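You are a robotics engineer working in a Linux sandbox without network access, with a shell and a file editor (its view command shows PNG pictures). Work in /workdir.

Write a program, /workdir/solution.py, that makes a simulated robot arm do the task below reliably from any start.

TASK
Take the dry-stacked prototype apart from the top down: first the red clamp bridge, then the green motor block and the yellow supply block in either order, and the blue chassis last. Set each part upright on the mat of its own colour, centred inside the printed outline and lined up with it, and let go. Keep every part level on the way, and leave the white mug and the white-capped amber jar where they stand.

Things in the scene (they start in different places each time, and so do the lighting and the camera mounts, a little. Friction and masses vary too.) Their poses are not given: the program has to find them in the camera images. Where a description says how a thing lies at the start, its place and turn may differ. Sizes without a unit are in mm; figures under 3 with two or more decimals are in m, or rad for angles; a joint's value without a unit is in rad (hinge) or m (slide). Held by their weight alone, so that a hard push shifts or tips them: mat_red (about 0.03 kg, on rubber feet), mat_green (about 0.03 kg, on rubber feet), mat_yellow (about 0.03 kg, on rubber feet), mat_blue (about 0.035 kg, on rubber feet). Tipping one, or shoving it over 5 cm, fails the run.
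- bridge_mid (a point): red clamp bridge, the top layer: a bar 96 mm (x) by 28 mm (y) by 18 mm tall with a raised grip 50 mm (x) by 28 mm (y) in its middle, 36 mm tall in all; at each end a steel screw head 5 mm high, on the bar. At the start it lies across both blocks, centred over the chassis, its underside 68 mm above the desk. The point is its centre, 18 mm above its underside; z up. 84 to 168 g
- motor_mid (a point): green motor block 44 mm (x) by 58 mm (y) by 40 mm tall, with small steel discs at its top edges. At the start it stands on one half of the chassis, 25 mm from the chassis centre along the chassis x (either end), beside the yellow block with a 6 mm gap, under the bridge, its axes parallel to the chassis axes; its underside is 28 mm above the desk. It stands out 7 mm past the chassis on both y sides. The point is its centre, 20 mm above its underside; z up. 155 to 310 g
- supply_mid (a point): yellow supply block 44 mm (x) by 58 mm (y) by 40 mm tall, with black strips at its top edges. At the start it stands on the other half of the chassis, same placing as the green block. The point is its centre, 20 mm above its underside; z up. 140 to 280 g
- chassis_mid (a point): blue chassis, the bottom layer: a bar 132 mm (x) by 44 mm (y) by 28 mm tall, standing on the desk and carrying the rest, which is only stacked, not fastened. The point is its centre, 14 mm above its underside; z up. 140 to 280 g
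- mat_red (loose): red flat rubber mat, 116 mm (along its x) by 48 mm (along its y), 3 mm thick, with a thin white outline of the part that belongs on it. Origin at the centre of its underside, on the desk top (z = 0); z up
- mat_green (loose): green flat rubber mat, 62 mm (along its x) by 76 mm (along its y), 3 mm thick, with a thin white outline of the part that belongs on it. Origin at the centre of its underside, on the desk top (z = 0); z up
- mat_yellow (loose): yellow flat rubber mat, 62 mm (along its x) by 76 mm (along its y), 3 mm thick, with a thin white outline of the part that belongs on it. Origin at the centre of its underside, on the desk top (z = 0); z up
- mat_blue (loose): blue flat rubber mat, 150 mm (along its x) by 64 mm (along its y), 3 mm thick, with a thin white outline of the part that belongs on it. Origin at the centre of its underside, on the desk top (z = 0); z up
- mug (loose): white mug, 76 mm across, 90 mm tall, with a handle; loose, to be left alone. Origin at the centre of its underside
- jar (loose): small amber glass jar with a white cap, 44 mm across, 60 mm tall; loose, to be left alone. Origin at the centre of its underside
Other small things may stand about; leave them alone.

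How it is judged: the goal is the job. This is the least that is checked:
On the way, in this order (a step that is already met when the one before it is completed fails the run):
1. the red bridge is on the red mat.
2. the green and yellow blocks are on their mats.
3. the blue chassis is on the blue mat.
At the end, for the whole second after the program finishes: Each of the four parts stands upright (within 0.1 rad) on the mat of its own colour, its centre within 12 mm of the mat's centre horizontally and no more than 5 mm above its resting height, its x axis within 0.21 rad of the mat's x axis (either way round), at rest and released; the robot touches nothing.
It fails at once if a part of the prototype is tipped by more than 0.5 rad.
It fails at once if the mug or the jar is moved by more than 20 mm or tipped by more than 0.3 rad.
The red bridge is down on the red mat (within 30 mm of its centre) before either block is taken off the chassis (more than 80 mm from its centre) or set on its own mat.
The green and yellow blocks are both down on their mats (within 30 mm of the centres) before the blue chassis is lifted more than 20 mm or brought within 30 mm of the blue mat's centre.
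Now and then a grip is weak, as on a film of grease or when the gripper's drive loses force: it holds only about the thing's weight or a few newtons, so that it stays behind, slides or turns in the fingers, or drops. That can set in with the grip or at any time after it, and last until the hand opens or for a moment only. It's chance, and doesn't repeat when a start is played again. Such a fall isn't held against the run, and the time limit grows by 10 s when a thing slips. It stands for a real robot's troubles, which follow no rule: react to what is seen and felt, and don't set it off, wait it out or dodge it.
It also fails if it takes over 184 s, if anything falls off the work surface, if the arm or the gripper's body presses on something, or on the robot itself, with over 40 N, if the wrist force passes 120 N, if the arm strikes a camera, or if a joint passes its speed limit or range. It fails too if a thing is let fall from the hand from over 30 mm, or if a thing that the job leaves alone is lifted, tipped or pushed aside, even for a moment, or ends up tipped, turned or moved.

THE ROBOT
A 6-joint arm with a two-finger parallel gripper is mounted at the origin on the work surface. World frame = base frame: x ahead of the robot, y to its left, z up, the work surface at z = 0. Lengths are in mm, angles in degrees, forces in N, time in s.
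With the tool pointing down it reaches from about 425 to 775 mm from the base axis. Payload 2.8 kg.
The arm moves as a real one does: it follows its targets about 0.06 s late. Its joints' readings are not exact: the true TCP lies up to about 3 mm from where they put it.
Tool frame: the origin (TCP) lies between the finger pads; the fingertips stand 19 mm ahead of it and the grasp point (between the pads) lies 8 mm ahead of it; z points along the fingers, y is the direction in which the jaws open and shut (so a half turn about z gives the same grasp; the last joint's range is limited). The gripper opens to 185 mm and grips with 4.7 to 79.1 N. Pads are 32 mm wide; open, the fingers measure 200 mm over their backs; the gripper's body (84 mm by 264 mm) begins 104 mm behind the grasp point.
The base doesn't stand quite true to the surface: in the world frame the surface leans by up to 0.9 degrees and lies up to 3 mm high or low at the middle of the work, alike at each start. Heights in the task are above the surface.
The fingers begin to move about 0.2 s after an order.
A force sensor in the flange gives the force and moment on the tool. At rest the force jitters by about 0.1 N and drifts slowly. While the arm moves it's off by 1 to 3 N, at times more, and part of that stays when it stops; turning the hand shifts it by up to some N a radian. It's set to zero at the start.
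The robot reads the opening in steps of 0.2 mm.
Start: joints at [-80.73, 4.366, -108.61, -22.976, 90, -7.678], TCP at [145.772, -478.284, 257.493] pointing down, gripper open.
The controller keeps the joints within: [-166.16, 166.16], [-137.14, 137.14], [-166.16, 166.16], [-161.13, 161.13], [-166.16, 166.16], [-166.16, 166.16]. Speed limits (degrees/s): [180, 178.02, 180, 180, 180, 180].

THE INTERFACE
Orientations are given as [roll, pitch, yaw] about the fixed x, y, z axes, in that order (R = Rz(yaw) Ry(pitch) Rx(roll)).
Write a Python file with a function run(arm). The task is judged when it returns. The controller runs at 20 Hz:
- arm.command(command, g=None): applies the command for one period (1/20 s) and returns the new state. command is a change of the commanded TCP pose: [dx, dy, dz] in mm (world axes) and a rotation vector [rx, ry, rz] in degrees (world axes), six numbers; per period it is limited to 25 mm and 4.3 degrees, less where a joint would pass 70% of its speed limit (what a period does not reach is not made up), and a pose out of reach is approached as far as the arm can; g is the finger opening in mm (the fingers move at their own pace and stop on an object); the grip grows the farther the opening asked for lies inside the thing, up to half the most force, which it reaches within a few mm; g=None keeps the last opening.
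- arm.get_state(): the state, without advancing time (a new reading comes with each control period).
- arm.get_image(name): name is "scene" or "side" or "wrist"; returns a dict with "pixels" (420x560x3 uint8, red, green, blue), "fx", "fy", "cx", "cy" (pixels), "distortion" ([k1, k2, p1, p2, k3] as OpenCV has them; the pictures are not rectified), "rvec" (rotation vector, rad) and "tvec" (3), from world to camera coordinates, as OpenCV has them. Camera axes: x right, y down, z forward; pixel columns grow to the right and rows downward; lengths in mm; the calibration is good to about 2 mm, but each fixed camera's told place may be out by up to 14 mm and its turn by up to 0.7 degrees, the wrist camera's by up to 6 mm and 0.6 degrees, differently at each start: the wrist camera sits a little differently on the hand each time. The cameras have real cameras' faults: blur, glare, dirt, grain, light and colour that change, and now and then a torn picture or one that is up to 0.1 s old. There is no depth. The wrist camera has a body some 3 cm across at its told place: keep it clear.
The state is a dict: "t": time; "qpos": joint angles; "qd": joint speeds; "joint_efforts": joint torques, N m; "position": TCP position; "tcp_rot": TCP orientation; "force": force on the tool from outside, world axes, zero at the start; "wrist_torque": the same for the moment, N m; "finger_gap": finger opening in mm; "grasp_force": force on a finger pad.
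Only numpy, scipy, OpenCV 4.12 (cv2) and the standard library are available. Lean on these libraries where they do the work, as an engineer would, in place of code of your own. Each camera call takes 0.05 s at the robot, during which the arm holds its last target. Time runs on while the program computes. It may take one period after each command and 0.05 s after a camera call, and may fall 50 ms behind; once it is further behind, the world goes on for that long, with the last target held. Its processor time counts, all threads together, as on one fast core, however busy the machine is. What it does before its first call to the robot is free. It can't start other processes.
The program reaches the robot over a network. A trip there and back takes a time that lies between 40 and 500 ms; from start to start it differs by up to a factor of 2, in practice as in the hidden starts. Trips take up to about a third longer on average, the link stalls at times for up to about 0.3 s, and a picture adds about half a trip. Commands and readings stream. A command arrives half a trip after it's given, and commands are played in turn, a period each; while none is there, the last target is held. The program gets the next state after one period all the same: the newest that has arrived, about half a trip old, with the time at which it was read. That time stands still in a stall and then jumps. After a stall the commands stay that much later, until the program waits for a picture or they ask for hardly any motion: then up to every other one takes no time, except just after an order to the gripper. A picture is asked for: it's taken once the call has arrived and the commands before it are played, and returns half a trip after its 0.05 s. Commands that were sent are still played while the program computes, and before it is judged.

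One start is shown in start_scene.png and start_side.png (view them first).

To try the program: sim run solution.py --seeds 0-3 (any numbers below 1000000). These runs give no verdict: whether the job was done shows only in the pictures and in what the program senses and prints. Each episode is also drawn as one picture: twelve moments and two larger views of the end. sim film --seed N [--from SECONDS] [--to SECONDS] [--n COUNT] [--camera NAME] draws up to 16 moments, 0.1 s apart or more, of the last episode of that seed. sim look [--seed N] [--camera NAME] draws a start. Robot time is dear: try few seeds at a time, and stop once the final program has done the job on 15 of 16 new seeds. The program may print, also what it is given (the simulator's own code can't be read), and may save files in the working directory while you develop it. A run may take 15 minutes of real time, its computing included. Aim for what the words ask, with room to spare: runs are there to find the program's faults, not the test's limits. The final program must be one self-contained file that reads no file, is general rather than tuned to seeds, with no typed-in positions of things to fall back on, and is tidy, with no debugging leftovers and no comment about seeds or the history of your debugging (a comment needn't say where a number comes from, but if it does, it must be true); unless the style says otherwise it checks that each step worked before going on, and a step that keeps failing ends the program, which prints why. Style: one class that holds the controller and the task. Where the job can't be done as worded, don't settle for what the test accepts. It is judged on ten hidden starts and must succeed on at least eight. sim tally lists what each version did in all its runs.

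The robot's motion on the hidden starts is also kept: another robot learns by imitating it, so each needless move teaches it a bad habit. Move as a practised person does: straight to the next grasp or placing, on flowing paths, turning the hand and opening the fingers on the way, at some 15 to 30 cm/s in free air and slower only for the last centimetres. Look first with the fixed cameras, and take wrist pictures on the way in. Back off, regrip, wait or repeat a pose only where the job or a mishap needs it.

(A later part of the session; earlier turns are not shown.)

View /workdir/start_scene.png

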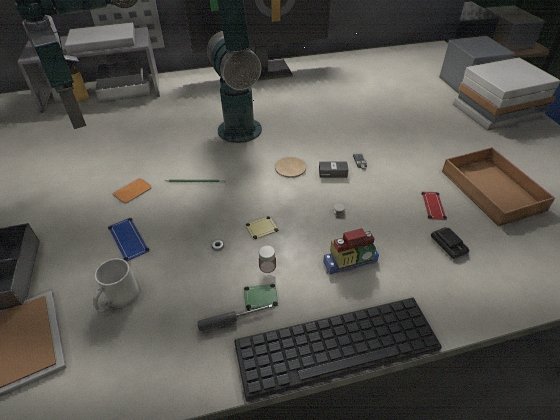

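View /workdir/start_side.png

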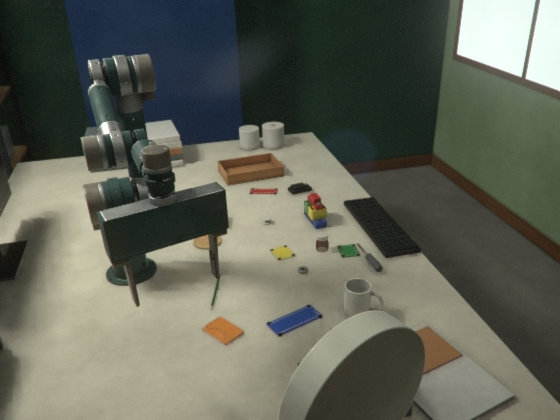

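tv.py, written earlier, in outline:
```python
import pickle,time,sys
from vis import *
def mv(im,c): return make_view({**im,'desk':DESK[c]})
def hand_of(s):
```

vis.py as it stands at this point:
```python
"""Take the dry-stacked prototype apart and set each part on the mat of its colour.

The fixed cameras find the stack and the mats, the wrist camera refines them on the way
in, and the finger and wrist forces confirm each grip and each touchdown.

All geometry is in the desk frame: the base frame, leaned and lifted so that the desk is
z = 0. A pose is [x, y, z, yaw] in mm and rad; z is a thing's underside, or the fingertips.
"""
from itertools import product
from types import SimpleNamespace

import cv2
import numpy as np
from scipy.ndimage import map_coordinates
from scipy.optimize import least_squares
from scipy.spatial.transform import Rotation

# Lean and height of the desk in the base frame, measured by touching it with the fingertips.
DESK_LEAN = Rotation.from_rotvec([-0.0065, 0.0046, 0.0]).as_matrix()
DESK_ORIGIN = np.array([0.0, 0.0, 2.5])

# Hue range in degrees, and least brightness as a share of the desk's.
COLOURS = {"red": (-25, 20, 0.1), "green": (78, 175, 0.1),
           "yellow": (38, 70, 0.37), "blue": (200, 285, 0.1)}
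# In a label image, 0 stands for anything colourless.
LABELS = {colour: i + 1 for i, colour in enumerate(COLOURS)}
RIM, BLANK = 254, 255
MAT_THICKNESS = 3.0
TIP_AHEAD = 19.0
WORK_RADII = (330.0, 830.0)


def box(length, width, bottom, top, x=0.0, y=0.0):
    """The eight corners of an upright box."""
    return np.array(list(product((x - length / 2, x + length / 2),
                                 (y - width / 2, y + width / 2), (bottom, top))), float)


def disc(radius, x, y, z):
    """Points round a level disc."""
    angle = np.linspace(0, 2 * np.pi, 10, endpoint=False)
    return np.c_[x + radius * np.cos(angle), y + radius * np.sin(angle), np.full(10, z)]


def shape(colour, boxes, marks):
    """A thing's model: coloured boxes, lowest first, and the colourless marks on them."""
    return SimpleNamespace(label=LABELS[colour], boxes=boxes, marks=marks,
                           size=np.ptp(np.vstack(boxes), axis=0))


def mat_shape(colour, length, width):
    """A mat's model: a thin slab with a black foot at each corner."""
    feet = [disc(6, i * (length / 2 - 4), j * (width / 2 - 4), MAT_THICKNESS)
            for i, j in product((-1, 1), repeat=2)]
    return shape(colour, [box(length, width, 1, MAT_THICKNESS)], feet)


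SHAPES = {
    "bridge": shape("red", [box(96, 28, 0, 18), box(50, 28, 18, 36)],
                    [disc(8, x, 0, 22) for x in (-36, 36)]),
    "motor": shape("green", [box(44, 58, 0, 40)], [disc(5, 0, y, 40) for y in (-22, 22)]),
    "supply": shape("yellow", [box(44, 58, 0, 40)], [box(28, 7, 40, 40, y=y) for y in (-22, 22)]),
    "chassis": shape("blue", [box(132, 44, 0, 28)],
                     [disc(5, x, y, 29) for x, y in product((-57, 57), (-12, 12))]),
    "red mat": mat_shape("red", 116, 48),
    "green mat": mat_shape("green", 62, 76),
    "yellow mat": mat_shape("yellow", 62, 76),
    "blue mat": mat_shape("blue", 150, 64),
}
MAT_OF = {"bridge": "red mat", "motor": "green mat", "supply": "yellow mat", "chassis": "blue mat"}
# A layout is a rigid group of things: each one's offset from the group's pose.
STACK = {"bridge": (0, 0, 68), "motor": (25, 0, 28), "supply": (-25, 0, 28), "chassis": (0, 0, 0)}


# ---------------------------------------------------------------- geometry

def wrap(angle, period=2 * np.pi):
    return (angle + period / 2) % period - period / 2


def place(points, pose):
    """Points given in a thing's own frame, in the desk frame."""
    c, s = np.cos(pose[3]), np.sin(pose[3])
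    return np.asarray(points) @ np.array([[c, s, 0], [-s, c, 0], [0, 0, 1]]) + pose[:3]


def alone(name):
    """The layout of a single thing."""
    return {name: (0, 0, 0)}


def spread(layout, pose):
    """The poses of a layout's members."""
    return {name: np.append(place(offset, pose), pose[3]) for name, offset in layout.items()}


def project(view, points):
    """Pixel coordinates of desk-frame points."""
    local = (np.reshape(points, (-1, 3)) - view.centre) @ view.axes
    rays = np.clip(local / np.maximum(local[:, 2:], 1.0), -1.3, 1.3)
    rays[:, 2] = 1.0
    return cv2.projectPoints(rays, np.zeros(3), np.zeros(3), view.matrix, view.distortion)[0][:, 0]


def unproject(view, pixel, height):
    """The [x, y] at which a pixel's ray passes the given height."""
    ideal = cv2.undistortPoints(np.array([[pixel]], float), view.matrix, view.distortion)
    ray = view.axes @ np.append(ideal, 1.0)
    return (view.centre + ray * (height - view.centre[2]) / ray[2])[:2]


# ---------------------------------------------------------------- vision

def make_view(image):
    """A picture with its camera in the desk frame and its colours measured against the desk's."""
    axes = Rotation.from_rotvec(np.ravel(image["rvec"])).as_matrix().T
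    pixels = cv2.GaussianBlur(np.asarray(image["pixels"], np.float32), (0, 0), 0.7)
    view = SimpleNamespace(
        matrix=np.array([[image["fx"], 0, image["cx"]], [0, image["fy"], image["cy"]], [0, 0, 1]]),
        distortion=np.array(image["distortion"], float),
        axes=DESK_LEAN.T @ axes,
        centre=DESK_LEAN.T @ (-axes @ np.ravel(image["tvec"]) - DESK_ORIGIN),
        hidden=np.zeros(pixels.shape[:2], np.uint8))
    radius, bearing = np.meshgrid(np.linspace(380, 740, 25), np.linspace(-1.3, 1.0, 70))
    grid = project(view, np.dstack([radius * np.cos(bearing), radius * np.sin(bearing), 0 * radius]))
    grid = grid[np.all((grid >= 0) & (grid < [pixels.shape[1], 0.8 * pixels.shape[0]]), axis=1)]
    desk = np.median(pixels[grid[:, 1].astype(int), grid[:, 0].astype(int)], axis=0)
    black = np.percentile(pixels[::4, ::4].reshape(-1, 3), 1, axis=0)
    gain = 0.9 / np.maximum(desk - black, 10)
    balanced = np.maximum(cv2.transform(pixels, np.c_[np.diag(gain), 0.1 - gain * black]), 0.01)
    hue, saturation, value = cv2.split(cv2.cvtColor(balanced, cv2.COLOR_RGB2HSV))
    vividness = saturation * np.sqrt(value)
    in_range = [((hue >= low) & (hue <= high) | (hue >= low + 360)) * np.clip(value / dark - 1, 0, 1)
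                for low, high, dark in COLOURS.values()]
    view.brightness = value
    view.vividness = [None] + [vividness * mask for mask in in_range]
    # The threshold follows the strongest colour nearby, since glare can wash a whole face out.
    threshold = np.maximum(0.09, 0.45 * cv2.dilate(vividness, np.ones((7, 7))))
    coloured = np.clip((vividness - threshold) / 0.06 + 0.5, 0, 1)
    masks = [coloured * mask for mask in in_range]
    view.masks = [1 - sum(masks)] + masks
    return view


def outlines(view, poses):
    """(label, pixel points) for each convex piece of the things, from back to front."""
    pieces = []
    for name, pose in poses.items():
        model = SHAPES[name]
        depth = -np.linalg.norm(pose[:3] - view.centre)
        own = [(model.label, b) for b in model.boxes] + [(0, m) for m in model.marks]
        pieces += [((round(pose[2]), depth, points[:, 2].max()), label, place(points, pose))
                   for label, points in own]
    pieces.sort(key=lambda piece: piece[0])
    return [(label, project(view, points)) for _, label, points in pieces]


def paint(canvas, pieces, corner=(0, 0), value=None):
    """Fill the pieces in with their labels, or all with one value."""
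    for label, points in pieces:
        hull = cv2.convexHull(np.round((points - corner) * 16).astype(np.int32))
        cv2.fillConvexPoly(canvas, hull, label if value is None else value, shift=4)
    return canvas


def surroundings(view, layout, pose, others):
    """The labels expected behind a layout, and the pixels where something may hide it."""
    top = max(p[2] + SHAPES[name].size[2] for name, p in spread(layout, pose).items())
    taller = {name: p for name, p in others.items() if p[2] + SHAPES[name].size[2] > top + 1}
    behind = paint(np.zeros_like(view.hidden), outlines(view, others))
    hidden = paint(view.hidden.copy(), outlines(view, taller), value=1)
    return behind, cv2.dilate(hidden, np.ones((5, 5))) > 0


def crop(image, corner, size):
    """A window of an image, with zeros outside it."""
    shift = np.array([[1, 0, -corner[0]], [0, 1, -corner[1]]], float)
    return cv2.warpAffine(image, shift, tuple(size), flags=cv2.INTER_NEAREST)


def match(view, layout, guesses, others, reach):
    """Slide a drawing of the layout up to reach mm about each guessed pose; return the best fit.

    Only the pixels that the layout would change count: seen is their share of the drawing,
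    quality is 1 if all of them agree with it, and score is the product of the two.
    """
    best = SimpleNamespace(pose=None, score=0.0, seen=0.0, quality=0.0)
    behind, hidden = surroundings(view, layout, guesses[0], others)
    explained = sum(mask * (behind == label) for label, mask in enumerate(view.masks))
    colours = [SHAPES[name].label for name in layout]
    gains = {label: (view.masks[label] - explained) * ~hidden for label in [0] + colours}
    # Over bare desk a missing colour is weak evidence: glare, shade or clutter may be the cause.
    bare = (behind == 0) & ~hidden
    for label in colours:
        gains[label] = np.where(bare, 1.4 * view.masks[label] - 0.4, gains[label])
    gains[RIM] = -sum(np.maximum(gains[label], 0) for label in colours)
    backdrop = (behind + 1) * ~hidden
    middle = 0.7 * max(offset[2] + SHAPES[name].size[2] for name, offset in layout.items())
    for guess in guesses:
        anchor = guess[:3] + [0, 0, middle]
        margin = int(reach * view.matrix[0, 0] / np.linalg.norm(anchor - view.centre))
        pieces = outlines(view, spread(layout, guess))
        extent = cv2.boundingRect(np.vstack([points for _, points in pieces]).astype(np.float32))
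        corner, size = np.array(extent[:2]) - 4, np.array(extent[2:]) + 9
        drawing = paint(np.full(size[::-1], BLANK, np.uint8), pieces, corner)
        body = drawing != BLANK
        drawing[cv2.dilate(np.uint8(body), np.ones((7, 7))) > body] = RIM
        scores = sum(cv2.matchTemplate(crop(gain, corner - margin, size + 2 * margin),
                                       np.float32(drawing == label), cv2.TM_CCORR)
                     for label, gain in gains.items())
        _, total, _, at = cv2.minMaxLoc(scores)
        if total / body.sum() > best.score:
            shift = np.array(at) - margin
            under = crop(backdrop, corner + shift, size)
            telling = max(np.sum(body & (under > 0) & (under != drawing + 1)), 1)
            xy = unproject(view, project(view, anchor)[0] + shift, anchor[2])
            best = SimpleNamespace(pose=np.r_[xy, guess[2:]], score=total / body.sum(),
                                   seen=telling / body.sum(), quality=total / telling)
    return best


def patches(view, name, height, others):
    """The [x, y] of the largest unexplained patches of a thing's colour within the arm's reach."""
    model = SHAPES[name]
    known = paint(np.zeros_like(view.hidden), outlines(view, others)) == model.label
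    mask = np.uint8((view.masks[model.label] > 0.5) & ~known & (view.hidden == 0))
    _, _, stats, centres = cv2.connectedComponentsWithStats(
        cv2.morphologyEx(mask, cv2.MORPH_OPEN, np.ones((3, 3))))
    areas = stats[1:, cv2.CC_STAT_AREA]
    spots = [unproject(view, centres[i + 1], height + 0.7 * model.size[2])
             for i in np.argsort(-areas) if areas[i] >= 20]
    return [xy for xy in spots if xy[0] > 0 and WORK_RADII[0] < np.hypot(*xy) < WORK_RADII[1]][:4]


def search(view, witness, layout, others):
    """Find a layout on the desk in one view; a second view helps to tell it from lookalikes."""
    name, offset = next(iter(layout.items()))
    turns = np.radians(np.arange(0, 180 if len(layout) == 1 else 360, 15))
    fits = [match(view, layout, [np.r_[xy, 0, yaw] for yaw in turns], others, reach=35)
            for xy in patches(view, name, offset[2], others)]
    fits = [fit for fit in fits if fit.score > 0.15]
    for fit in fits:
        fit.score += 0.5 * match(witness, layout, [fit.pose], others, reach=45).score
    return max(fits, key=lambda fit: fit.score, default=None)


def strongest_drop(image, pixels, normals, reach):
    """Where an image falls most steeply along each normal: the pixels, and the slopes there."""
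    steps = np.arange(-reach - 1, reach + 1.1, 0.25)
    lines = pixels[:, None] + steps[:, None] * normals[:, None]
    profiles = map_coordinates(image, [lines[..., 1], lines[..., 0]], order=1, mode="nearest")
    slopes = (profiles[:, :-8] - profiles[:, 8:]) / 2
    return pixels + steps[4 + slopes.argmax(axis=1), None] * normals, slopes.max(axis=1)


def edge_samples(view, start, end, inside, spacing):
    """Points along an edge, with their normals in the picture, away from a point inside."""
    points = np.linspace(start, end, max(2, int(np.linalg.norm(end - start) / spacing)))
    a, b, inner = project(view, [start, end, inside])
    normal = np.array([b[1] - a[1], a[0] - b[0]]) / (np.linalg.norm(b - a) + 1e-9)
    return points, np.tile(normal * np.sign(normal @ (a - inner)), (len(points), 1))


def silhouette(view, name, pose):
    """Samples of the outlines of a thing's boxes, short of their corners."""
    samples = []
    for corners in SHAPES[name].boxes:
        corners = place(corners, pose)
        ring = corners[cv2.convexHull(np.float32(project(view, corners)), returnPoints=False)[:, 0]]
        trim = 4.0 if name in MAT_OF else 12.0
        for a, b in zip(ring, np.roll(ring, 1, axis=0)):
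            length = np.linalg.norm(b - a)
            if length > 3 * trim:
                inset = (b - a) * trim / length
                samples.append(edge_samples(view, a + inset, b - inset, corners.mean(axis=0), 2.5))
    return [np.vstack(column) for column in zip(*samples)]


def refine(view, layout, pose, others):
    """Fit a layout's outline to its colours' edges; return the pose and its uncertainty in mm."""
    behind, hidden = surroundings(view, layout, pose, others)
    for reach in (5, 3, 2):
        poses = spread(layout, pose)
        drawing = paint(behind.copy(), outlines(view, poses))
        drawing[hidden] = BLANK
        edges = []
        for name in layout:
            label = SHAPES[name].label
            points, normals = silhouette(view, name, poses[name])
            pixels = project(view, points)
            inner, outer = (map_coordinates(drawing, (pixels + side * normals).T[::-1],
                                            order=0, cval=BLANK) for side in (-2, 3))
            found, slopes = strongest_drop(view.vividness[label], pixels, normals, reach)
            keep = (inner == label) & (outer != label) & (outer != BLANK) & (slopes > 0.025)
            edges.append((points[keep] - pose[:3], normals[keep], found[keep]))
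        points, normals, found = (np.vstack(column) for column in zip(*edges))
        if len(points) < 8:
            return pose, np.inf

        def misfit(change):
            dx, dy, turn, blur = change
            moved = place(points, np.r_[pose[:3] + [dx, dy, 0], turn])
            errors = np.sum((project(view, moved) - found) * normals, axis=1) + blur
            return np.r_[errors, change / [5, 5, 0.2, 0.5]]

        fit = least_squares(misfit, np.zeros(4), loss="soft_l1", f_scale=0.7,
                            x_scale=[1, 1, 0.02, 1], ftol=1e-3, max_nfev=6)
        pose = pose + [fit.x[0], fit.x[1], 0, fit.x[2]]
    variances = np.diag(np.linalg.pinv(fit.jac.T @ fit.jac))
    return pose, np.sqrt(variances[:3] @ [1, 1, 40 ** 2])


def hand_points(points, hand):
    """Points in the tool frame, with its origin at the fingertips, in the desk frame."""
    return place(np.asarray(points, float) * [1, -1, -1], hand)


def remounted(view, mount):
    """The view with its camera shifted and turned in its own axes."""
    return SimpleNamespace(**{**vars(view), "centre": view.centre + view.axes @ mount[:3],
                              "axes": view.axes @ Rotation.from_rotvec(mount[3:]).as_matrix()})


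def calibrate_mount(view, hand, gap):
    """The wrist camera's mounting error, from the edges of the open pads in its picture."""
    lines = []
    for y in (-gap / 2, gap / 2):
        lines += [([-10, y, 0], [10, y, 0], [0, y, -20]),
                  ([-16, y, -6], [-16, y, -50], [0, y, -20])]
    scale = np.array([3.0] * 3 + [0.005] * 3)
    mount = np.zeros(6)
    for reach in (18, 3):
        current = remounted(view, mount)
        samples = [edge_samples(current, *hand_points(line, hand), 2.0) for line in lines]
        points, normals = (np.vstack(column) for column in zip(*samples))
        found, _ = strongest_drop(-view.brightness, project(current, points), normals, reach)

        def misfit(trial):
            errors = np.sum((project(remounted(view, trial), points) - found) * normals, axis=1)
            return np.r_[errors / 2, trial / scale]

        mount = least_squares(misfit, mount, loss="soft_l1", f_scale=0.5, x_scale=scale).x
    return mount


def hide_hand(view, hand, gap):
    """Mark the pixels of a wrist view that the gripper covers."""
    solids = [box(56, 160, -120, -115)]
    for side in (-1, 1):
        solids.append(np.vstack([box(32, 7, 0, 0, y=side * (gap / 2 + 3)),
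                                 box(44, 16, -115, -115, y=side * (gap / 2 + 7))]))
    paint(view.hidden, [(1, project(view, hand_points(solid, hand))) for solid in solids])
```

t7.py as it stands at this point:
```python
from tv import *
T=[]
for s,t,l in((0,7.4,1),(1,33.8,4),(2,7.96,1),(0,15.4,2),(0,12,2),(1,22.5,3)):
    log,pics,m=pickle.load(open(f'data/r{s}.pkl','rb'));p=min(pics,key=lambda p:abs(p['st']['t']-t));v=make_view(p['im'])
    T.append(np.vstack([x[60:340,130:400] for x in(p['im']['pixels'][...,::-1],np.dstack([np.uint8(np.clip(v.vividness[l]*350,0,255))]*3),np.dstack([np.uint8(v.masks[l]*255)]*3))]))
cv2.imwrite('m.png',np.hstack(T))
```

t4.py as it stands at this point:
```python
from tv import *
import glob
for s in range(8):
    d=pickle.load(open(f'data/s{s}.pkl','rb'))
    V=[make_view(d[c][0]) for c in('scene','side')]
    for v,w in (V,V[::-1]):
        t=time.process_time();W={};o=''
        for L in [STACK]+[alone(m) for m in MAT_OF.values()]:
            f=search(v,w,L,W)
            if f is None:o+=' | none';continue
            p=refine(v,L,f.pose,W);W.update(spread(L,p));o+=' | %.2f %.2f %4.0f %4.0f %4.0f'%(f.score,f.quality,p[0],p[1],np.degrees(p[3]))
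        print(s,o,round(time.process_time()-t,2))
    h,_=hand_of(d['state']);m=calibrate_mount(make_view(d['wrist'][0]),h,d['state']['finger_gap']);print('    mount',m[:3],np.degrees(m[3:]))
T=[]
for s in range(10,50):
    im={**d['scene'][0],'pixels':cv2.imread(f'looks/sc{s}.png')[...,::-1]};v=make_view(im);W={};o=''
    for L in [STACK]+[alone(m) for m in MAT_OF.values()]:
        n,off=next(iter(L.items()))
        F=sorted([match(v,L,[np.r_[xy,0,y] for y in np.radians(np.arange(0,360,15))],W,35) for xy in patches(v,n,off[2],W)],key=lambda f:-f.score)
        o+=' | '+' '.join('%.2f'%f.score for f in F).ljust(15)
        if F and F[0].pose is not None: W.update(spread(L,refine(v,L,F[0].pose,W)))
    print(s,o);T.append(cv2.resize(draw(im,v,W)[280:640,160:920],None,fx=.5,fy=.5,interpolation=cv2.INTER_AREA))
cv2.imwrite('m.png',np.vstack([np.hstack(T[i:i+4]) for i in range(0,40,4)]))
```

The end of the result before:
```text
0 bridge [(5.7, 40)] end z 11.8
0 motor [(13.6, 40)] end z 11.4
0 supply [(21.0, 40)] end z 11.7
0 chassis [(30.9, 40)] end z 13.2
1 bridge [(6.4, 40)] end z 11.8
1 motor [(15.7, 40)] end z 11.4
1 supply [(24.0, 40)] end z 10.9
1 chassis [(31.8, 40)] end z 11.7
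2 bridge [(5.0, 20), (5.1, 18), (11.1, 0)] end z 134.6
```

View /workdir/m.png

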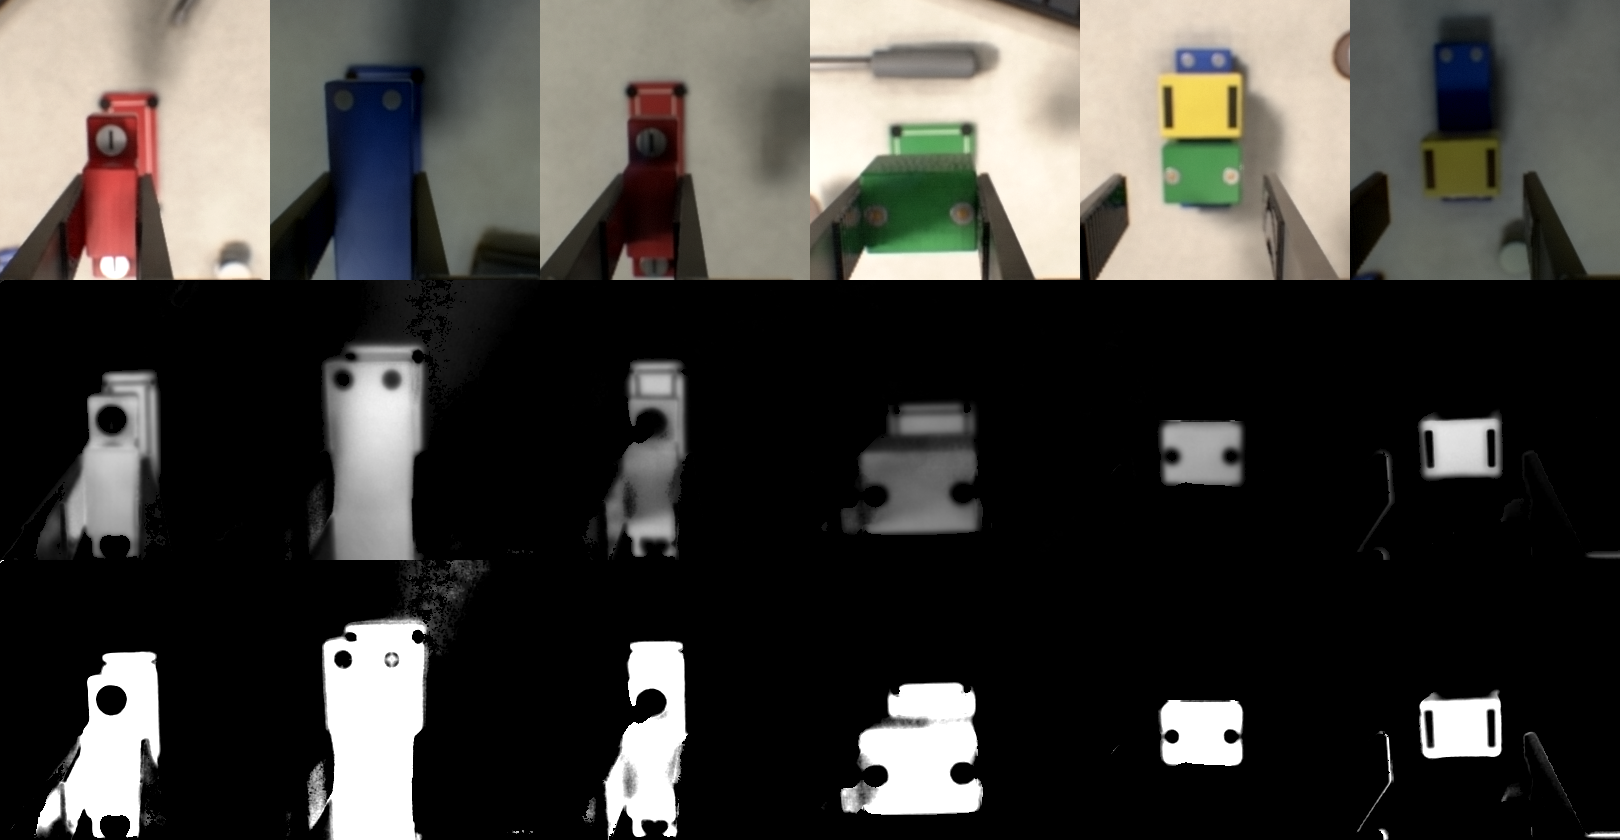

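```bash
cd /workdir; export OMP_NUM_THREADS=1 OPENBLAS_NUM_THREADS=1; python3 - <<'E'
s=open('vis.py').read()
s=s.replace('''    threshold = np.maximum(0.09, 0.45 * cv2.dilate(vividness, np.ones((7, 7))))
    coloured = np.clip((vividness - threshold) / 0.06 + 0.5, 0, 1)
    masks = [coloured * mask for mask in in_range]
''','''    threshold = np.maximum(0.09, 0.45 * cv2.dilate(vividness, np.ones((7, 7))))
    nearby = np.ones((int(60 * image["fx"] / view.centre[2]),) * 2)
    masks = [mask * np.clip((own - np.maximum(threshold, 0.3 * cv2.dilate(own, nearby))) / 0.06 + 0.5, 0, 1)
             for mask, own in zip(in_range, view.vividness[1:])]
''')
s=s.replace('''    """Samples of the outlines of a thing's boxes, short of their corners."""
    samples = []
''','''    """Samples of the outlines of a thing's boxes, short of their corners.

    From overhead only a part's top edges are used: its sides mirror whatever is below them.
    """
    overhead = np.linalg.norm(view.centre[:2] - pose[:2]) < 0.5 * view.centre[2]
    samples = [(np.empty((0, 3)), np.empty((0, 2)))]
''').replace('''            if length > 3 * trim:
''','''            on_top = min(a[2], b[2]) == corners[:, 2].max()
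            if length > 3 * trim and (on_top or not overhead or name not in MAT_OF):
''')
a=s.index('\n        def misfit(change)');b=s.index('        pose = pose + [fit.x')
s=s[:a]+'''        # Linearised in x, y, yaw and a uniform swelling of the outline by blur.
        errors = np.array([np.sum((project(view, place(points, np.r_[pose[:3], 0] + nudge)) - found)
                                  * normals, axis=1) for nudge in [np.zeros(4), *NUDGES]])
        design = np.vstack([np.c_[(errors[1:] - errors[0]).T, np.ones(len(points))],
                            np.diag([0.2, 0.2, 0.2, 2.0])])
        start = np.r_[errors[0], np.zeros(4)]
        fit = least_squares(lambda x: design @ x + start, np.zeros(4), lambda x: design.copy(),
                            loss="soft_l1", ftol=1e-3)
'''+s[b:]
s=s.replace('''        pose = pose + [fit.x[0], fit.x[1], 0, fit.x[2]]
    variances = np.diag(np.linalg.pinv(fit.jac.T @ fit.jac))
    return pose, np.sqrt(variances[:3] @ [1, 1, 40 ** 2])
''','''        pose = pose + fit.x[:3] @ NUDGES
    return pose, np.sqrt(np.trace(np.linalg.pinv(fit.jac.T @ fit.jac)[:3, :3]))
''').replace('MAT_THICKNESS = 3.0','''# Changes of x, y and yaw that each move an outline by about 1 mm.
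NUDGES = np.array([[1, 0, 0, 0], [0, 1, 0, 0], [0, 0, 0, 0.025]])
MAT_THICKNESS = 3.0''')
open('vis.py','w').write(s)
E
cat > t8.py <<'E'
from tv import *
for s in sys.argv[1:]:
    log,pics,m=pickle.load(open(f'data/r{s}.pkl','rb'))
    for i,p in enumerate(pics):
        if p['cam']!='wrist' or p['st']['t']<2: continue
        v=remounted(make_view(p['im']),m);h=hand_of(p['st'])[0];hide_hand(v,h,p['st']['finger_gap']);P=p['poses'];n=p['held']
        rel=lambda q:np.r_[place(q[:3]-h[:3],[0,0,0,-h[3]]),np.degrees(wrap(q[3]-h[3],np.pi))].round(1) if q is not None else None
        O=lambda k:{a:b for a,b in P.items() if a!=k}
        if n:
            f=match(v,alone(n),[h-[0,0,8+d,0] for d in range(-8,30,4)],{},8)
            print(s,n,'held',rel(f.pose),round(f.quality,2),end=' ')
            paint(v.hidden,outlines(v,{n:h-[0,0,8,0]}),value=1);k=MAT_OF[n]
            f=match(v,alone(k),[P[k]],O(k),25);q,d=refine(v,alone(k),f.pose,O(k));print('mat',rel(f.pose),rel(q),round(d,1),round(f.quality,2))
        else:
            n=min([k for k in MAT_OF if k in P],key=lambda k:np.linalg.norm(P[k][:3]-h[:3]))
            f=match(v,alone(n),[P[n]],O(n),15);print(s,n,'z%.0f'%h[2],rel(f.pose),'%.2f %.2f'%(f.seen,f.quality),end=' ')
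            k=MAT_OF[n] if h[2]<100 else n
            f=match(v,alone(k),[P[k]],O(k),15)
            if f.pose is not None:q,d=refine(v,alone(k),f.pose,O(k));print(k,rel(f.pose),rel(q),round(d,1),round(f.quality,2),end='')
            print()
E
python3 t8.py 0 1 2
```

```text
0 bridge z161 [ -1.8  14.  -93.1  -0.1] 0.96 0.27 bridge [ -1.8  14.  -93.1  -0.1] [ -3.4  13.2 -93.1   4. ] inf 0.27
0 bridge held [ -3.8   2.  -36.    0. ] 0.88 mat [   1.6   -3.9 -124.6    0.2] [   1.8   -4.7 -124.6    2.3] 5.0 0.75
0 bridge z12 [ 0.8 -0.3 -8.5 -0. ] 0.08 0.93 red mat [ -5.5  -7.4 -11.5  -0. ] [ -6.3  -6.4 -11.5   0.5] 0.9 0.9
0 motor z125 [ -4.2   0.1 -96.9  -0. ] 0.96 0.83 motor [ -4.2   0.1 -96.9  -0. ] [ -3.5   0.6 -96.9  -2.5] 0.7 0.83
0 motor held [ -8.2   2.1 -36.    0. ] 0.86 mat [  -7.6    3.9 -124.9   -0. ] [  -9.     4.3 -124.9    0.8] 0.8 0.93
0 motor z11 [ 3.7 -2.3 -7.6  0. ] 0.14 0.68 green mat [  2.3  -0.2 -10.6   0. ] [  1.6  -0.1 -10.6  -0.9] 0.6 0.54
0 supply z125 [ -2.    0.6 -97.2   0.2] 0.89 0.88 supply [ -2.    0.6 -97.2   0.2] [ -0.7   1.2 -97.2  -0.9] 0.5 0.88
0 supply held [ -5.    0.7 -32.    0. ] 0.84 mat [  -0.3    9.2 -124.2   -0.1] [  -3.6    8.4 -124.2   12.3] 0.7 0.78
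0 supply z11 [ 2.7 -0.7 -7.6  0. ] 0.19 0.66 yellow mat [-10.9   9.3 -10.6   0. ] [-10.9   9.3 -10.6   0. ] inf 0.58
0 chassis z115 [   0.1    0.1 -114.6   -0.1] 0.94 0.96 chassis [   0.1    0.1 -114.6   -0.1] [   0.7    0.6 -114.6   -0.8] 0.4 0.96
0 chassis held [  6.5   2.2 -36.    0. ] 0.87 mat [  -4.3   -6.8 -121.6    0.2] [  -4.8   -5.6 -121.6    0.3] 0.7 0.87
0 chassis z12 [ 1.1 -0.2 -9.2 -0. ] 0.03 0.84 blue mat [ -0.7  -0.2 -12.2  -0. ] [  0.5  -0.9 -12.2   0.7] 0.4 0.61
0 chassis z81 None 0.00 0.00 blue mat [ -0.1   0.6 -81.    0. ] [  0.7   0.4 -81.    0.3] 0.3 0.86
1 bridge z161 [ -9.2   2.3 -92.6  -0. ] 0.94 0.76 bridge [ -9.2   2.3 -92.6  -0. ] [ -8.1   1.4 -92.6  -0.4] 0.8 0.76
1 bridge held [ -4.4   4.4 -36.    0. ] 0.85 mat [  -9.8   -5.3 -124.5   -0.1] [ -10.5   -4.3 -124.5    0. ] 0.8 0.92
1 bridge z11 [ 0.7 -1.3 -8.1  0. ] 0.07 0.77 red mat [  2.    0.9 -11.1   0. ] [  1.5  -0.  -11.1   0.3] 0.7 0.79
1 motor z125 [ -2.5   1.7 -96.7  -0. ] 0.96 0.83 motor [ -2.5   1.7 -96.7  -0. ] [ -0.7   1.9 -96.7   0.6] 0.6 0.83
1 motor held [ -8.3   2.1 -36.    0. ] 0.89 mat [   1.1   -1.7 -124.5   -0. ] [   1.    -2.1 -124.5    0.2] 0.6 0.98
1 motor z11 [ 4.4 -0.1 -7.7  0. ] 0.10 0.86 green mat [ -0.    1.2 -10.7   0. ] [ -0.7   1.  -10.7   0.1] 0.6 0.52
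1 supply z125 [ -0.9   1.9 -96.8   0.1] 0.90 0.72 supply [ -0.9   1.9 -96.8   0.1] [  1.4   1.6 -96.8   0.5] 0.6 0.72
1 supply held [ -5.    0.2 -36.    0. ] 0.6 mat [  -2.1   -0.2 -125.     0.1] [  -1.5   -0.2 -125.    -0.6] 0.7 0.95
1 supply z11 [ 2.6 -0.  -7.9 -0. ] 0.16 0.58 yellow mat [-11.1  10.8 -10.9  -0. ] [-11.1  10.8 -10.9  -0. ] inf 0.35
1 chassis z117 [   0.8    2.5 -116.7    0.2] 0.94 0.96 chassis [   0.8    2.5 -116.7    0.2] [   0.6    2.1 -116.7    0.8] 0.7 0.96
1 chassis held [  7.7  -0.2 -36.    0. ] 0.87 mat [  -1.6    3.1 -124.5    0. ] [  -3.2    4.3 -124.5   -1.2] 0.8 0.89
1 chassis z11 [ 0.8  0.6 -7.9  0. ] 0.03 0.19 blue mat [ -9.4   4.  -10.9   0. ] [ -9.4   2.1 -10.9   1.6] 5.1 0.26
1 chassis z81 None 0.00 0.00 blue mat [-14.8   2.5 -80.8   0. ] [-14.4   2.2 -80.8   2.6] 5.0 0.6
2 bridge z160 [  4.4 -13.9 -92.1  -0. ] 0.90 0.91 bridge [  4.4 -13.9 -92.1  -0. ] [  6.  -13.9 -92.1  -0.2] 0.4 0.91
2 bridge held [ -3.9  -2.4 -36.    0. ] 0.79 mat [   4.1    7.9 -124.2    0.1] [   2.8    8.8 -124.2    0. ] 0.6 0.91
2 bridge held [  7.7  -3.2 -36.    0. ] 0.45 mat [   4.9    7.8 -149.1   -0. ] [   4.3   11.4 -149.1   -4.4] 1.2 0.84
2 bridge held [  7.7  -3.8 -36.    0. ] 0.46 mat [   4.2    6.5 -150.5    0.1] [   3.7    8.3 -150.5   -0.1] 0.6 0.87
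```

```bash
cd /workdir; export OMP_NUM_THREADS=1 OPENBLAS_NUM_THREADS=1; python3 - <<'E'
s=open('vis.py').read()
a=s.index('    # The threshold follows');b=s.index('    view.masks = [1')
s=s[:a]+'''    masks = [colour_mask(own, image["fx"] / view.centre[2]) * mask
             for mask, own in zip(in_range, view.vividness[1:])]
'''+s[b:]
s=s.replace('def make_view(','''def colour_mask(vividness, pixels_per_mm):
    """Where a colour is, from 0 to 1. The threshold is local, as glare can wash a face out."""
    near, wide = (np.ones((int(mm * pixels_per_mm) | 1,) * 2) for mm in (22, 60))
    threshold = np.maximum(0.55 * cv2.morphologyEx(vividness, cv2.MORPH_CLOSE, near),
                           0.3 * cv2.dilate(vividness, wide))
    return np.clip((vividness - np.maximum(threshold, 0.09)) / 0.06 + 0.5, 0, 1)


def make_view(''')
s=s.replace('''    # Over bare desk a missing colour is weak evidence: glare, shade or clutter may be the cause.
''','''    # From afar a missing colour is weak evidence: glare, shade or clutter may be the cause.
    miss = 0.8 if view.hidden.any() else 0.4
''').replace('1.4 * view.masks[label] - 0.4','(1 + miss) * view.masks[label] - miss')
s=s.replace('pose=None, score=0.0','pose=None, total=0.0, score=0.0').replace('if total / body.sum() > best.score:','if total > best.total:').replace('guess[2:]], score=','guess[2:]], total=total, score=')
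open('vis.py','w').write(s)
E
sed -i 's/range(-8,30,4)\],{},8)/range(-8,30,4)],{},3)/' t8.py; python3 t8.py 0 1 2; sed -i 's/p=refine(v,L,f.pose,W);/p=refine(v,L,f.pose,W)[0];/; s/refine(v,L,F\[0\].pose,W))/refine(v,L,F[0].pose,W)[0])/' t4.py; python3 t4.py | grep -v mount | cut -c1-170
```

```text
0 bridge z161 [ -1.8  14.  -93.1  -0.1] 0.96 0.23 bridge [ -1.8  14.  -93.1  -0.1] [ -3.4  13.2 -93.1   4. ] inf 0.23
0 bridge held [ 2.2 -2.7 -8.   0. ] 0.87 mat [  -6.6   -3.7 -124.6    0.2] [  -6.8   -4.7 -124.6    2.7] 0.8 0.94
0 bridge z12 [ 0.3  0.2 -8.5 -0. ] 0.08 0.95 red mat [ -6.1  -7.4 -11.5  -0. ] [ -6.3  -6.6 -11.5   0.7] 0.8 0.84
0 motor z125 [ -4.2   0.1 -96.9  -0. ] 0.96 0.79 motor [ -4.2   0.1 -96.9  -0. ] [ -3.5   0.6 -96.9  -2.5] 0.7 0.79
0 motor held [ -2.9   0.1 -16.    0. ] 0.73 mat [  -7.6    3.9 -124.9   -0. ] [  -9.     4.3 -124.9    0.8] 0.8 0.91
0 motor z11 [ 3.7 -2.8 -7.6  0. ] 0.14 0.61 green mat [  2.3  -0.2 -10.6   0. ] [  1.6  -0.1 -10.6  -0.9] 0.6 0.23
0 supply z125 [ -2.    0.6 -97.2   0.2] 0.89 0.86 supply [ -2.    0.6 -97.2   0.2] [ -0.7   1.2 -97.2  -0.9] 0.5 0.86
0 supply held [ 2.8 -1.1 -8.   0. ] 0.72 mat [  -2.2    9.2 -124.2   -0.1] [  -3.5    8.4 -124.2   12.3] 0.7 0.78
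0 supply z11 [ 2.7 -0.7 -7.6  0. ] 0.19 0.58 yellow mat [-10.9   9.3 -10.6   0. ] [-10.9   9.3 -10.6   0. ] inf 0.46
0 chassis z115 [   0.1    0.1 -114.6   -0.1] 0.94 0.96 chassis [   0.1    0.1 -114.6   -0.1] [   0.7    0.6 -114.6   -0.8] 0.4 0.96
0 chassis held [ 2.2 -2.8 -4.   0. ] 0.94 mat [  -4.3   -5.9 -121.6    0.2] [  -4.8   -5.6 -121.6    0.3] 0.7 0.89
0 chassis z12 [ 1.1 -0.2 -9.2 -0. ] 0.03 0.96 blue mat [ -0.7  -0.2 -12.2  -0. ] [  0.5  -0.9 -12.2   0.7] 0.4 0.32
0 chassis z81 [  1.4   2.  -78.    0. ] 0.05 0.48 blue mat [ -0.9   0.6 -81.    0. ] [  0.7   0.5 -81.    0.3] 0.3 0.84
1 bridge z161 [ -6.9   2.2 -92.6  -0. ] 0.95 0.72 bridge [ -6.9   2.2 -92.6  -0. ] [ -7.9   1.5 -92.6  -0.6] 0.8 0.72
1 bridge held [ 2.2 -2.1  0.   0. ] 0.84 mat [  -9.8   -5.3 -124.5   -0.1] [ -10.5   -4.3 -124.5    0. ] 0.8 0.9
1 bridge z11 [ 0.1 -1.3 -8.1  0. ] 0.07 0.87 red mat [  1.4   0.9 -11.1   0. ] [  1.4  -0.1 -11.1   0.4] 0.7 0.75
1 motor z125 [ -2.5   1.7 -96.7  -0. ] 0.96 0.81 motor [ -2.5   1.7 -96.7  -0. ] [ -0.7   1.9 -96.7   0.6] 0.6 0.81
1 motor held [ -2.9   2.3 -16.    0. ] 0.75 mat [   1.1   -1.7 -124.5   -0. ] [   1.    -2.1 -124.5    0.2] 0.6 0.91
1 motor z11 [ 3.9 -0.1 -7.7  0. ] 0.10 0.85 green mat [ -0.    1.2 -10.7   0. ] [ -0.7   1.  -10.7   0.1] 0.6 0.37
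1 supply z125 [  0.6   1.9 -96.8   0.1] 0.90 0.69 supply [  0.6   1.9 -96.8   0.1] [  1.5   1.7 -96.8   0.2] 0.5 0.69
1 supply held [  2.9  -2.9 -20.    0. ] 0.43 mat [  -2.1   -0.2 -125.     0.1] [  -1.5   -0.2 -125.    -0.6] 0.7 0.94
1 supply z11 [ 2.   0.  -7.9 -0. ] 0.15 0.60 yellow mat [-11.8   9.6 -10.9  -0. ] [-11.8   9.6 -10.9  -0. ] inf 0.4
1 chassis z117 [   0.8    2.5 -116.7    0.2] 0.94 0.96 chassis [   0.8    2.5 -116.7    0.2] [   0.6    2.1 -116.7    0.8] 0.7 0.96
1 chassis held [ 1.7 -2.7 -4.   0. ] 0.92 mat [  -1.6    3.1 -124.5    0. ] [  -3.2    4.3 -124.5   -1.2] 0.8 0.86
1 chassis z11 [ 1.4  0.6 -7.9  0. ] 0.03 0.61 blue mat [-15.3   3.6 -10.9   0. ] [-15.5   1.  -10.9   2.7] 5.1 0.07
1 chassis z81 [  0.7   2.7 -77.8   0. ] 0.04 0.07 blue mat [-14.8   2.5 -80.8   0. ] [-14.4   2.2 -80.8   2.6] 5.0 0.51
2 bridge z160 [  5.1 -13.9 -92.1  -0. ] 0.91 0.90 bridge [  5.1 -13.9 -92.1  -0. ] [  6.  -13.9 -92.1  -0.3] 0.4 0.9
2 bridge held [ 2.8 -2.7 -4.   0. ] 0.79 mat [   4.1    7.9 -124.2    0.1] [   2.8    8.8 -124.2    0. ] 0.6 0.89
2 bridge held [  2.6  -2.5 -36.    0. ] 0.18 mat [   4.9    7.8 -149.1   -0. ] [   4.3   11.4 -149.1   -4.4] 1.2 0.79
2 bridge held [  2.6  -2.5 -36.    0. ] 0.15 mat [   4.2    6.5 -150.5    0.1] [   3.7    8.3 -150.5   -0.1] 0.6 0.84
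0  | 0.77 0.57  423   49  252 | 1.14 0.88  633  217  141 | 1.15 0.94  658  -42   17 | 0.89 0.73  549 -410  132 | 1.23 0.92  568  393  154 0.71
0  | 0.79 0.58  437   48  253 | 1.10 0.83  638  203  140 | 1.07 0.80  662  -52   20 | 0.84 0.61  559 -402  132 | 1.22 0.88  577  380  152 0.89
1  | 0.76 0.53  640  182  340 | 1.15 0.86  476 -336   36 | 1.11 0.88  655 -193   -7 | 1.18 0.92  470   -7    4 | 1.21 0.88  461  351   -3 1.1
1  | 0.81 0.60  629  154  340 | 1.14 0.85  459 -358   35 | 1.06 0.80  639 -219  172 | 1.11 0.85  456  -31    2 | 1.19 0.85  451  326   -4 0.8
2  | 0.63 0.51  401 -311  144 | 1.10 0.86  399  304  147 | 1.05 0.88  611  193  145 | 1.18 0.89  558 -266  151 | 1.18 0.86  503  -10   11 0.64
2  | 0.55 0.33  408 -310  144 | 1.07 0.83  414  314  149 | 0.97 0.71  627  210  140 | 1.18 0.93  569 -261  152 | 1.19 0.87  515   -0   12 0.52
3  | 0.72 0.52  448  352  164 | 1.13 0.85  658 -189    7 | 1.20 0.91  448 -372  153 | 1.17 0.92  472    5    1 | 1.14 0.81  643  171   37 0.69
3  | 0.68 0.46  444  318  166 | 1.12 0.84  653 -213    6 | 1.18 0.90  443 -390  151 | 1.11 0.86  468  -23    1 | 1.11 0.79  638  140   36 0.59
4  | 0.46 0.40  479   24  189 | 1.14 0.90  446  359  147 | 1.08 0.89  621  188  155 | 1.19 0.94  644 -168   -1 | 1.11 0.77  465 -363  170 0.67
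4  | 0.38 0.21  488   21  193 | 1.09 0.80  454  356  145 | 0.98 0.75  625  183  140 | 1.16 0.87  647 -172   -3 | 1.15 0.85  470 -363  169 0.69
5  | 0.85 0.64  616 -151  326 | 1.19 0.92  468   -8  163 | 1.07 0.87  435  347  143 | 1.17 0.91  474 -353  160 | 1.19 0.91  635  187   28 0.54
5  | 0.83 0.58  615 -126  322 | 1.18 0.88  466   19  162 | 1.03 0.82  434  382  144 | 1.14 0.89  472 -332  154 | 1.15 0.79  635  218   27 0.74
6  | 0.51 0.48  534 -398  340 | 1.14 0.86  439  -57  170 | 1.11 0.90  451  337  167 | 1.17 0.92  656  203   29 | 0.94 0.85  557 -270   23 0.55
6  | none | 1.19 0.91  445  -43  170 | 1.09 0.88  463  351  -14 | 1.13 0.87  668  216   29 | 0.54 0.17  562 -256   25 0.71
7  | 0.73 0.70  364  411   59 | 1.14 0.86  528 -221  158 | 1.18 0.92  600  -76   25 | 1.16 0.94  529  242  162 | 1.23 0.91  417   43    4 0.54
7  | 0.53 0.21  362  420   64 | 1.12 0.85  527 -220  158 | 1.17 0.90  597  -74   29 | 1.09 0.84  524  242  162 | 1.20 0.85  413   42    5 0.45
10  | 0.42 0.11 0.00 0.00 | 0.83 0.00 0.00 0.00 | 0.77            | 0.81            | 0.86 0.00 0.00 0.00
11  | 0.38 0.13 0.03 0.00 | 0.76 0.00       | 0.76            | 0.77            | 0.82           
12  | 0.45 0.03 0.00  | 0.79 0.00       | 0.75            | 0.76            | 0.76           
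13  | 0.48 0.04 0.00 0.00 | 0.72 0.00 0.00  | 0.68            | 0.71            | 0.75           
14  | 0.53 0.09 0.00  | 0.79 0.00       | 0.78            | 0.77            | 0.82           
15  | 0.52 0.02 0.00  | 0.76 0.00       | 0.76            | 0.80            | 0.83           
16  | 0.42 0.03 0.00  | 0.80 0.00       | 0.73            | 0.77            | 0.77           
17  | 0.52 0.04 0.00 0.00 | 0.78 0.19 0.03 0.00 | 0.71            | 0.74            | 0.72           
18  | 0.27 0.09 0.07 0.00 | 0.75 0.00       | 0.73            | 0.77            | 0.83 0.17 0.15 0.00
19  | 0.47 0.07 0.00 0.00 | 0.70 0.10 0.00  | 0.72            | 0.69            | 0.75           
20  | 0.42 0.05 0.00 0.00 | 0.79 0.02 0.00 0.00 | 0.71            | 0.77            | 0.77           
21  | 0.42 0.11 0.00 0.00 | 0.80 0.46 0.00  | 0.76            | 0.80            | 0.84 0.46 0.36 0.08
22  | 0.36 0.05       | 0.74            | 0.73            | 0.78 0.00       | 0.78           
23  | 0.54 0.07 0.00  | 0.74 0.00       | 0.65            | 0.71            | 0.79           
24  | 0.58 0.08 0.00 0.00 | 0.76 0.00       | 0.71            | 0.79            | 0.77 0.05 0.04 0.03
25  | 0.55 0.10 0.00  | 0.77 0.00       | 0.75            | 0.78 0.21       | 0.80           
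26  | 0.47 0.00 0.00  | 0.76 0.01       | 0.75            | 0.74            | 0.78           
27  | 0.44 0.09 0.00  | 0.77 0.00       | 0.65            | 0.72            | 0.77           
28  | 0.48 0.03 0.00  | 0.73 0.00       | 0.73 0.00       | 0.75            | 0.82           
29  | 0.38 0.00 0.00  | 0.68 0.00       | 0.68 0.00       | 0.73            | 0.76           
30  | 0.52 0.03 0.00  | 0.74 0.00       | 0.62 0.00 0.00  | 0.75            | 0.80           
31  | 0.45 0.07 0.00 0.00 | 0.77 0.00 0.00  | 0.46            | 0.74            | 0.83           
32  | 0.41 0.09 0.00 0.00 | 0.79 0.00 0.00 0.00 | 0.76            | 0.76            | 0.81           
33  | 0.41 0.03 0.00  | 0.73 0.00       | 0.74            | 0.76            | 0.80 0.22 0.21 0.19
34  | 0.58 0.00 0.00  | 0.77 0.04       | 0.81            | 0.82            | 0.78           
35  | 0.39 0.21 0.04 0.00 | 0.76 0.03 0.00 0.00 | 0.69            | 0.76            | 0.67           
36  | 0.50 0.00 0.00  | 0.70 0.00       | 0.67            | 0.72            | 0.75           
37  | 0.42 0.04 0.00  | 0.77 0.04       | 0.64            | 0.72            | 0.79 0.00      
38  | 0.58 0.07 0.00  | 0.76 0.00       | 0.76            | 0.75            | 0.88 0.04 0.00 0.00
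39  | 0.47 0.00 0.00 0.00 | 0.73 0.00 0.00 0.00 | 0.69 0.00       | 0.69            | 0.75           
40  | 0.26 0.02 0.00 0.00 | 0.71 0.06 0.00 0.00 | 0.76            | 0.77 0.40 0.15 0.13 | 0.78           
41  | 0.56 0.20 0.00  | 0.77 0.00       | 0.72            | 0.77            | 0.81           
42  | 0.55 0.03 0.00  | 0.77 0.00       | 0.76            | 0.83            | 0.81 0.08 0.02 0.00
43  | 0.38 0.07 0.00 0.00 | 0.78 0.00       | 0.35 0.00       | 0.73            | 0.57           
44  | 0.35 0.07 0.00 0.00 | 0.76 0.42 0.00 0.00 | 0.65            | 0.73 0.07 0.06 0.03 | 0.69 0.01      
45  | 0.35 0.10 0.00  | 0.75 0.00       | 0.72            | 0.74            | 0.79           
46  | 0.39 0.11 0.00  | 0.79 0.11       | 0.72            | 0.79            | 0.87           
47  | 0.51 0.03 0.00 0.00 | 0.77 0.00 0.00  | 0.78 0.00       | 0.75            | 0.75           
48  | 0.41 0.04       | 0.77            | 0.67            | 0.70 0.22       | 0.80 0.00 0.00 0.00
49  | 0.51 0.06       | 0.77            | 0.75            | 0.77            | 0.82
```

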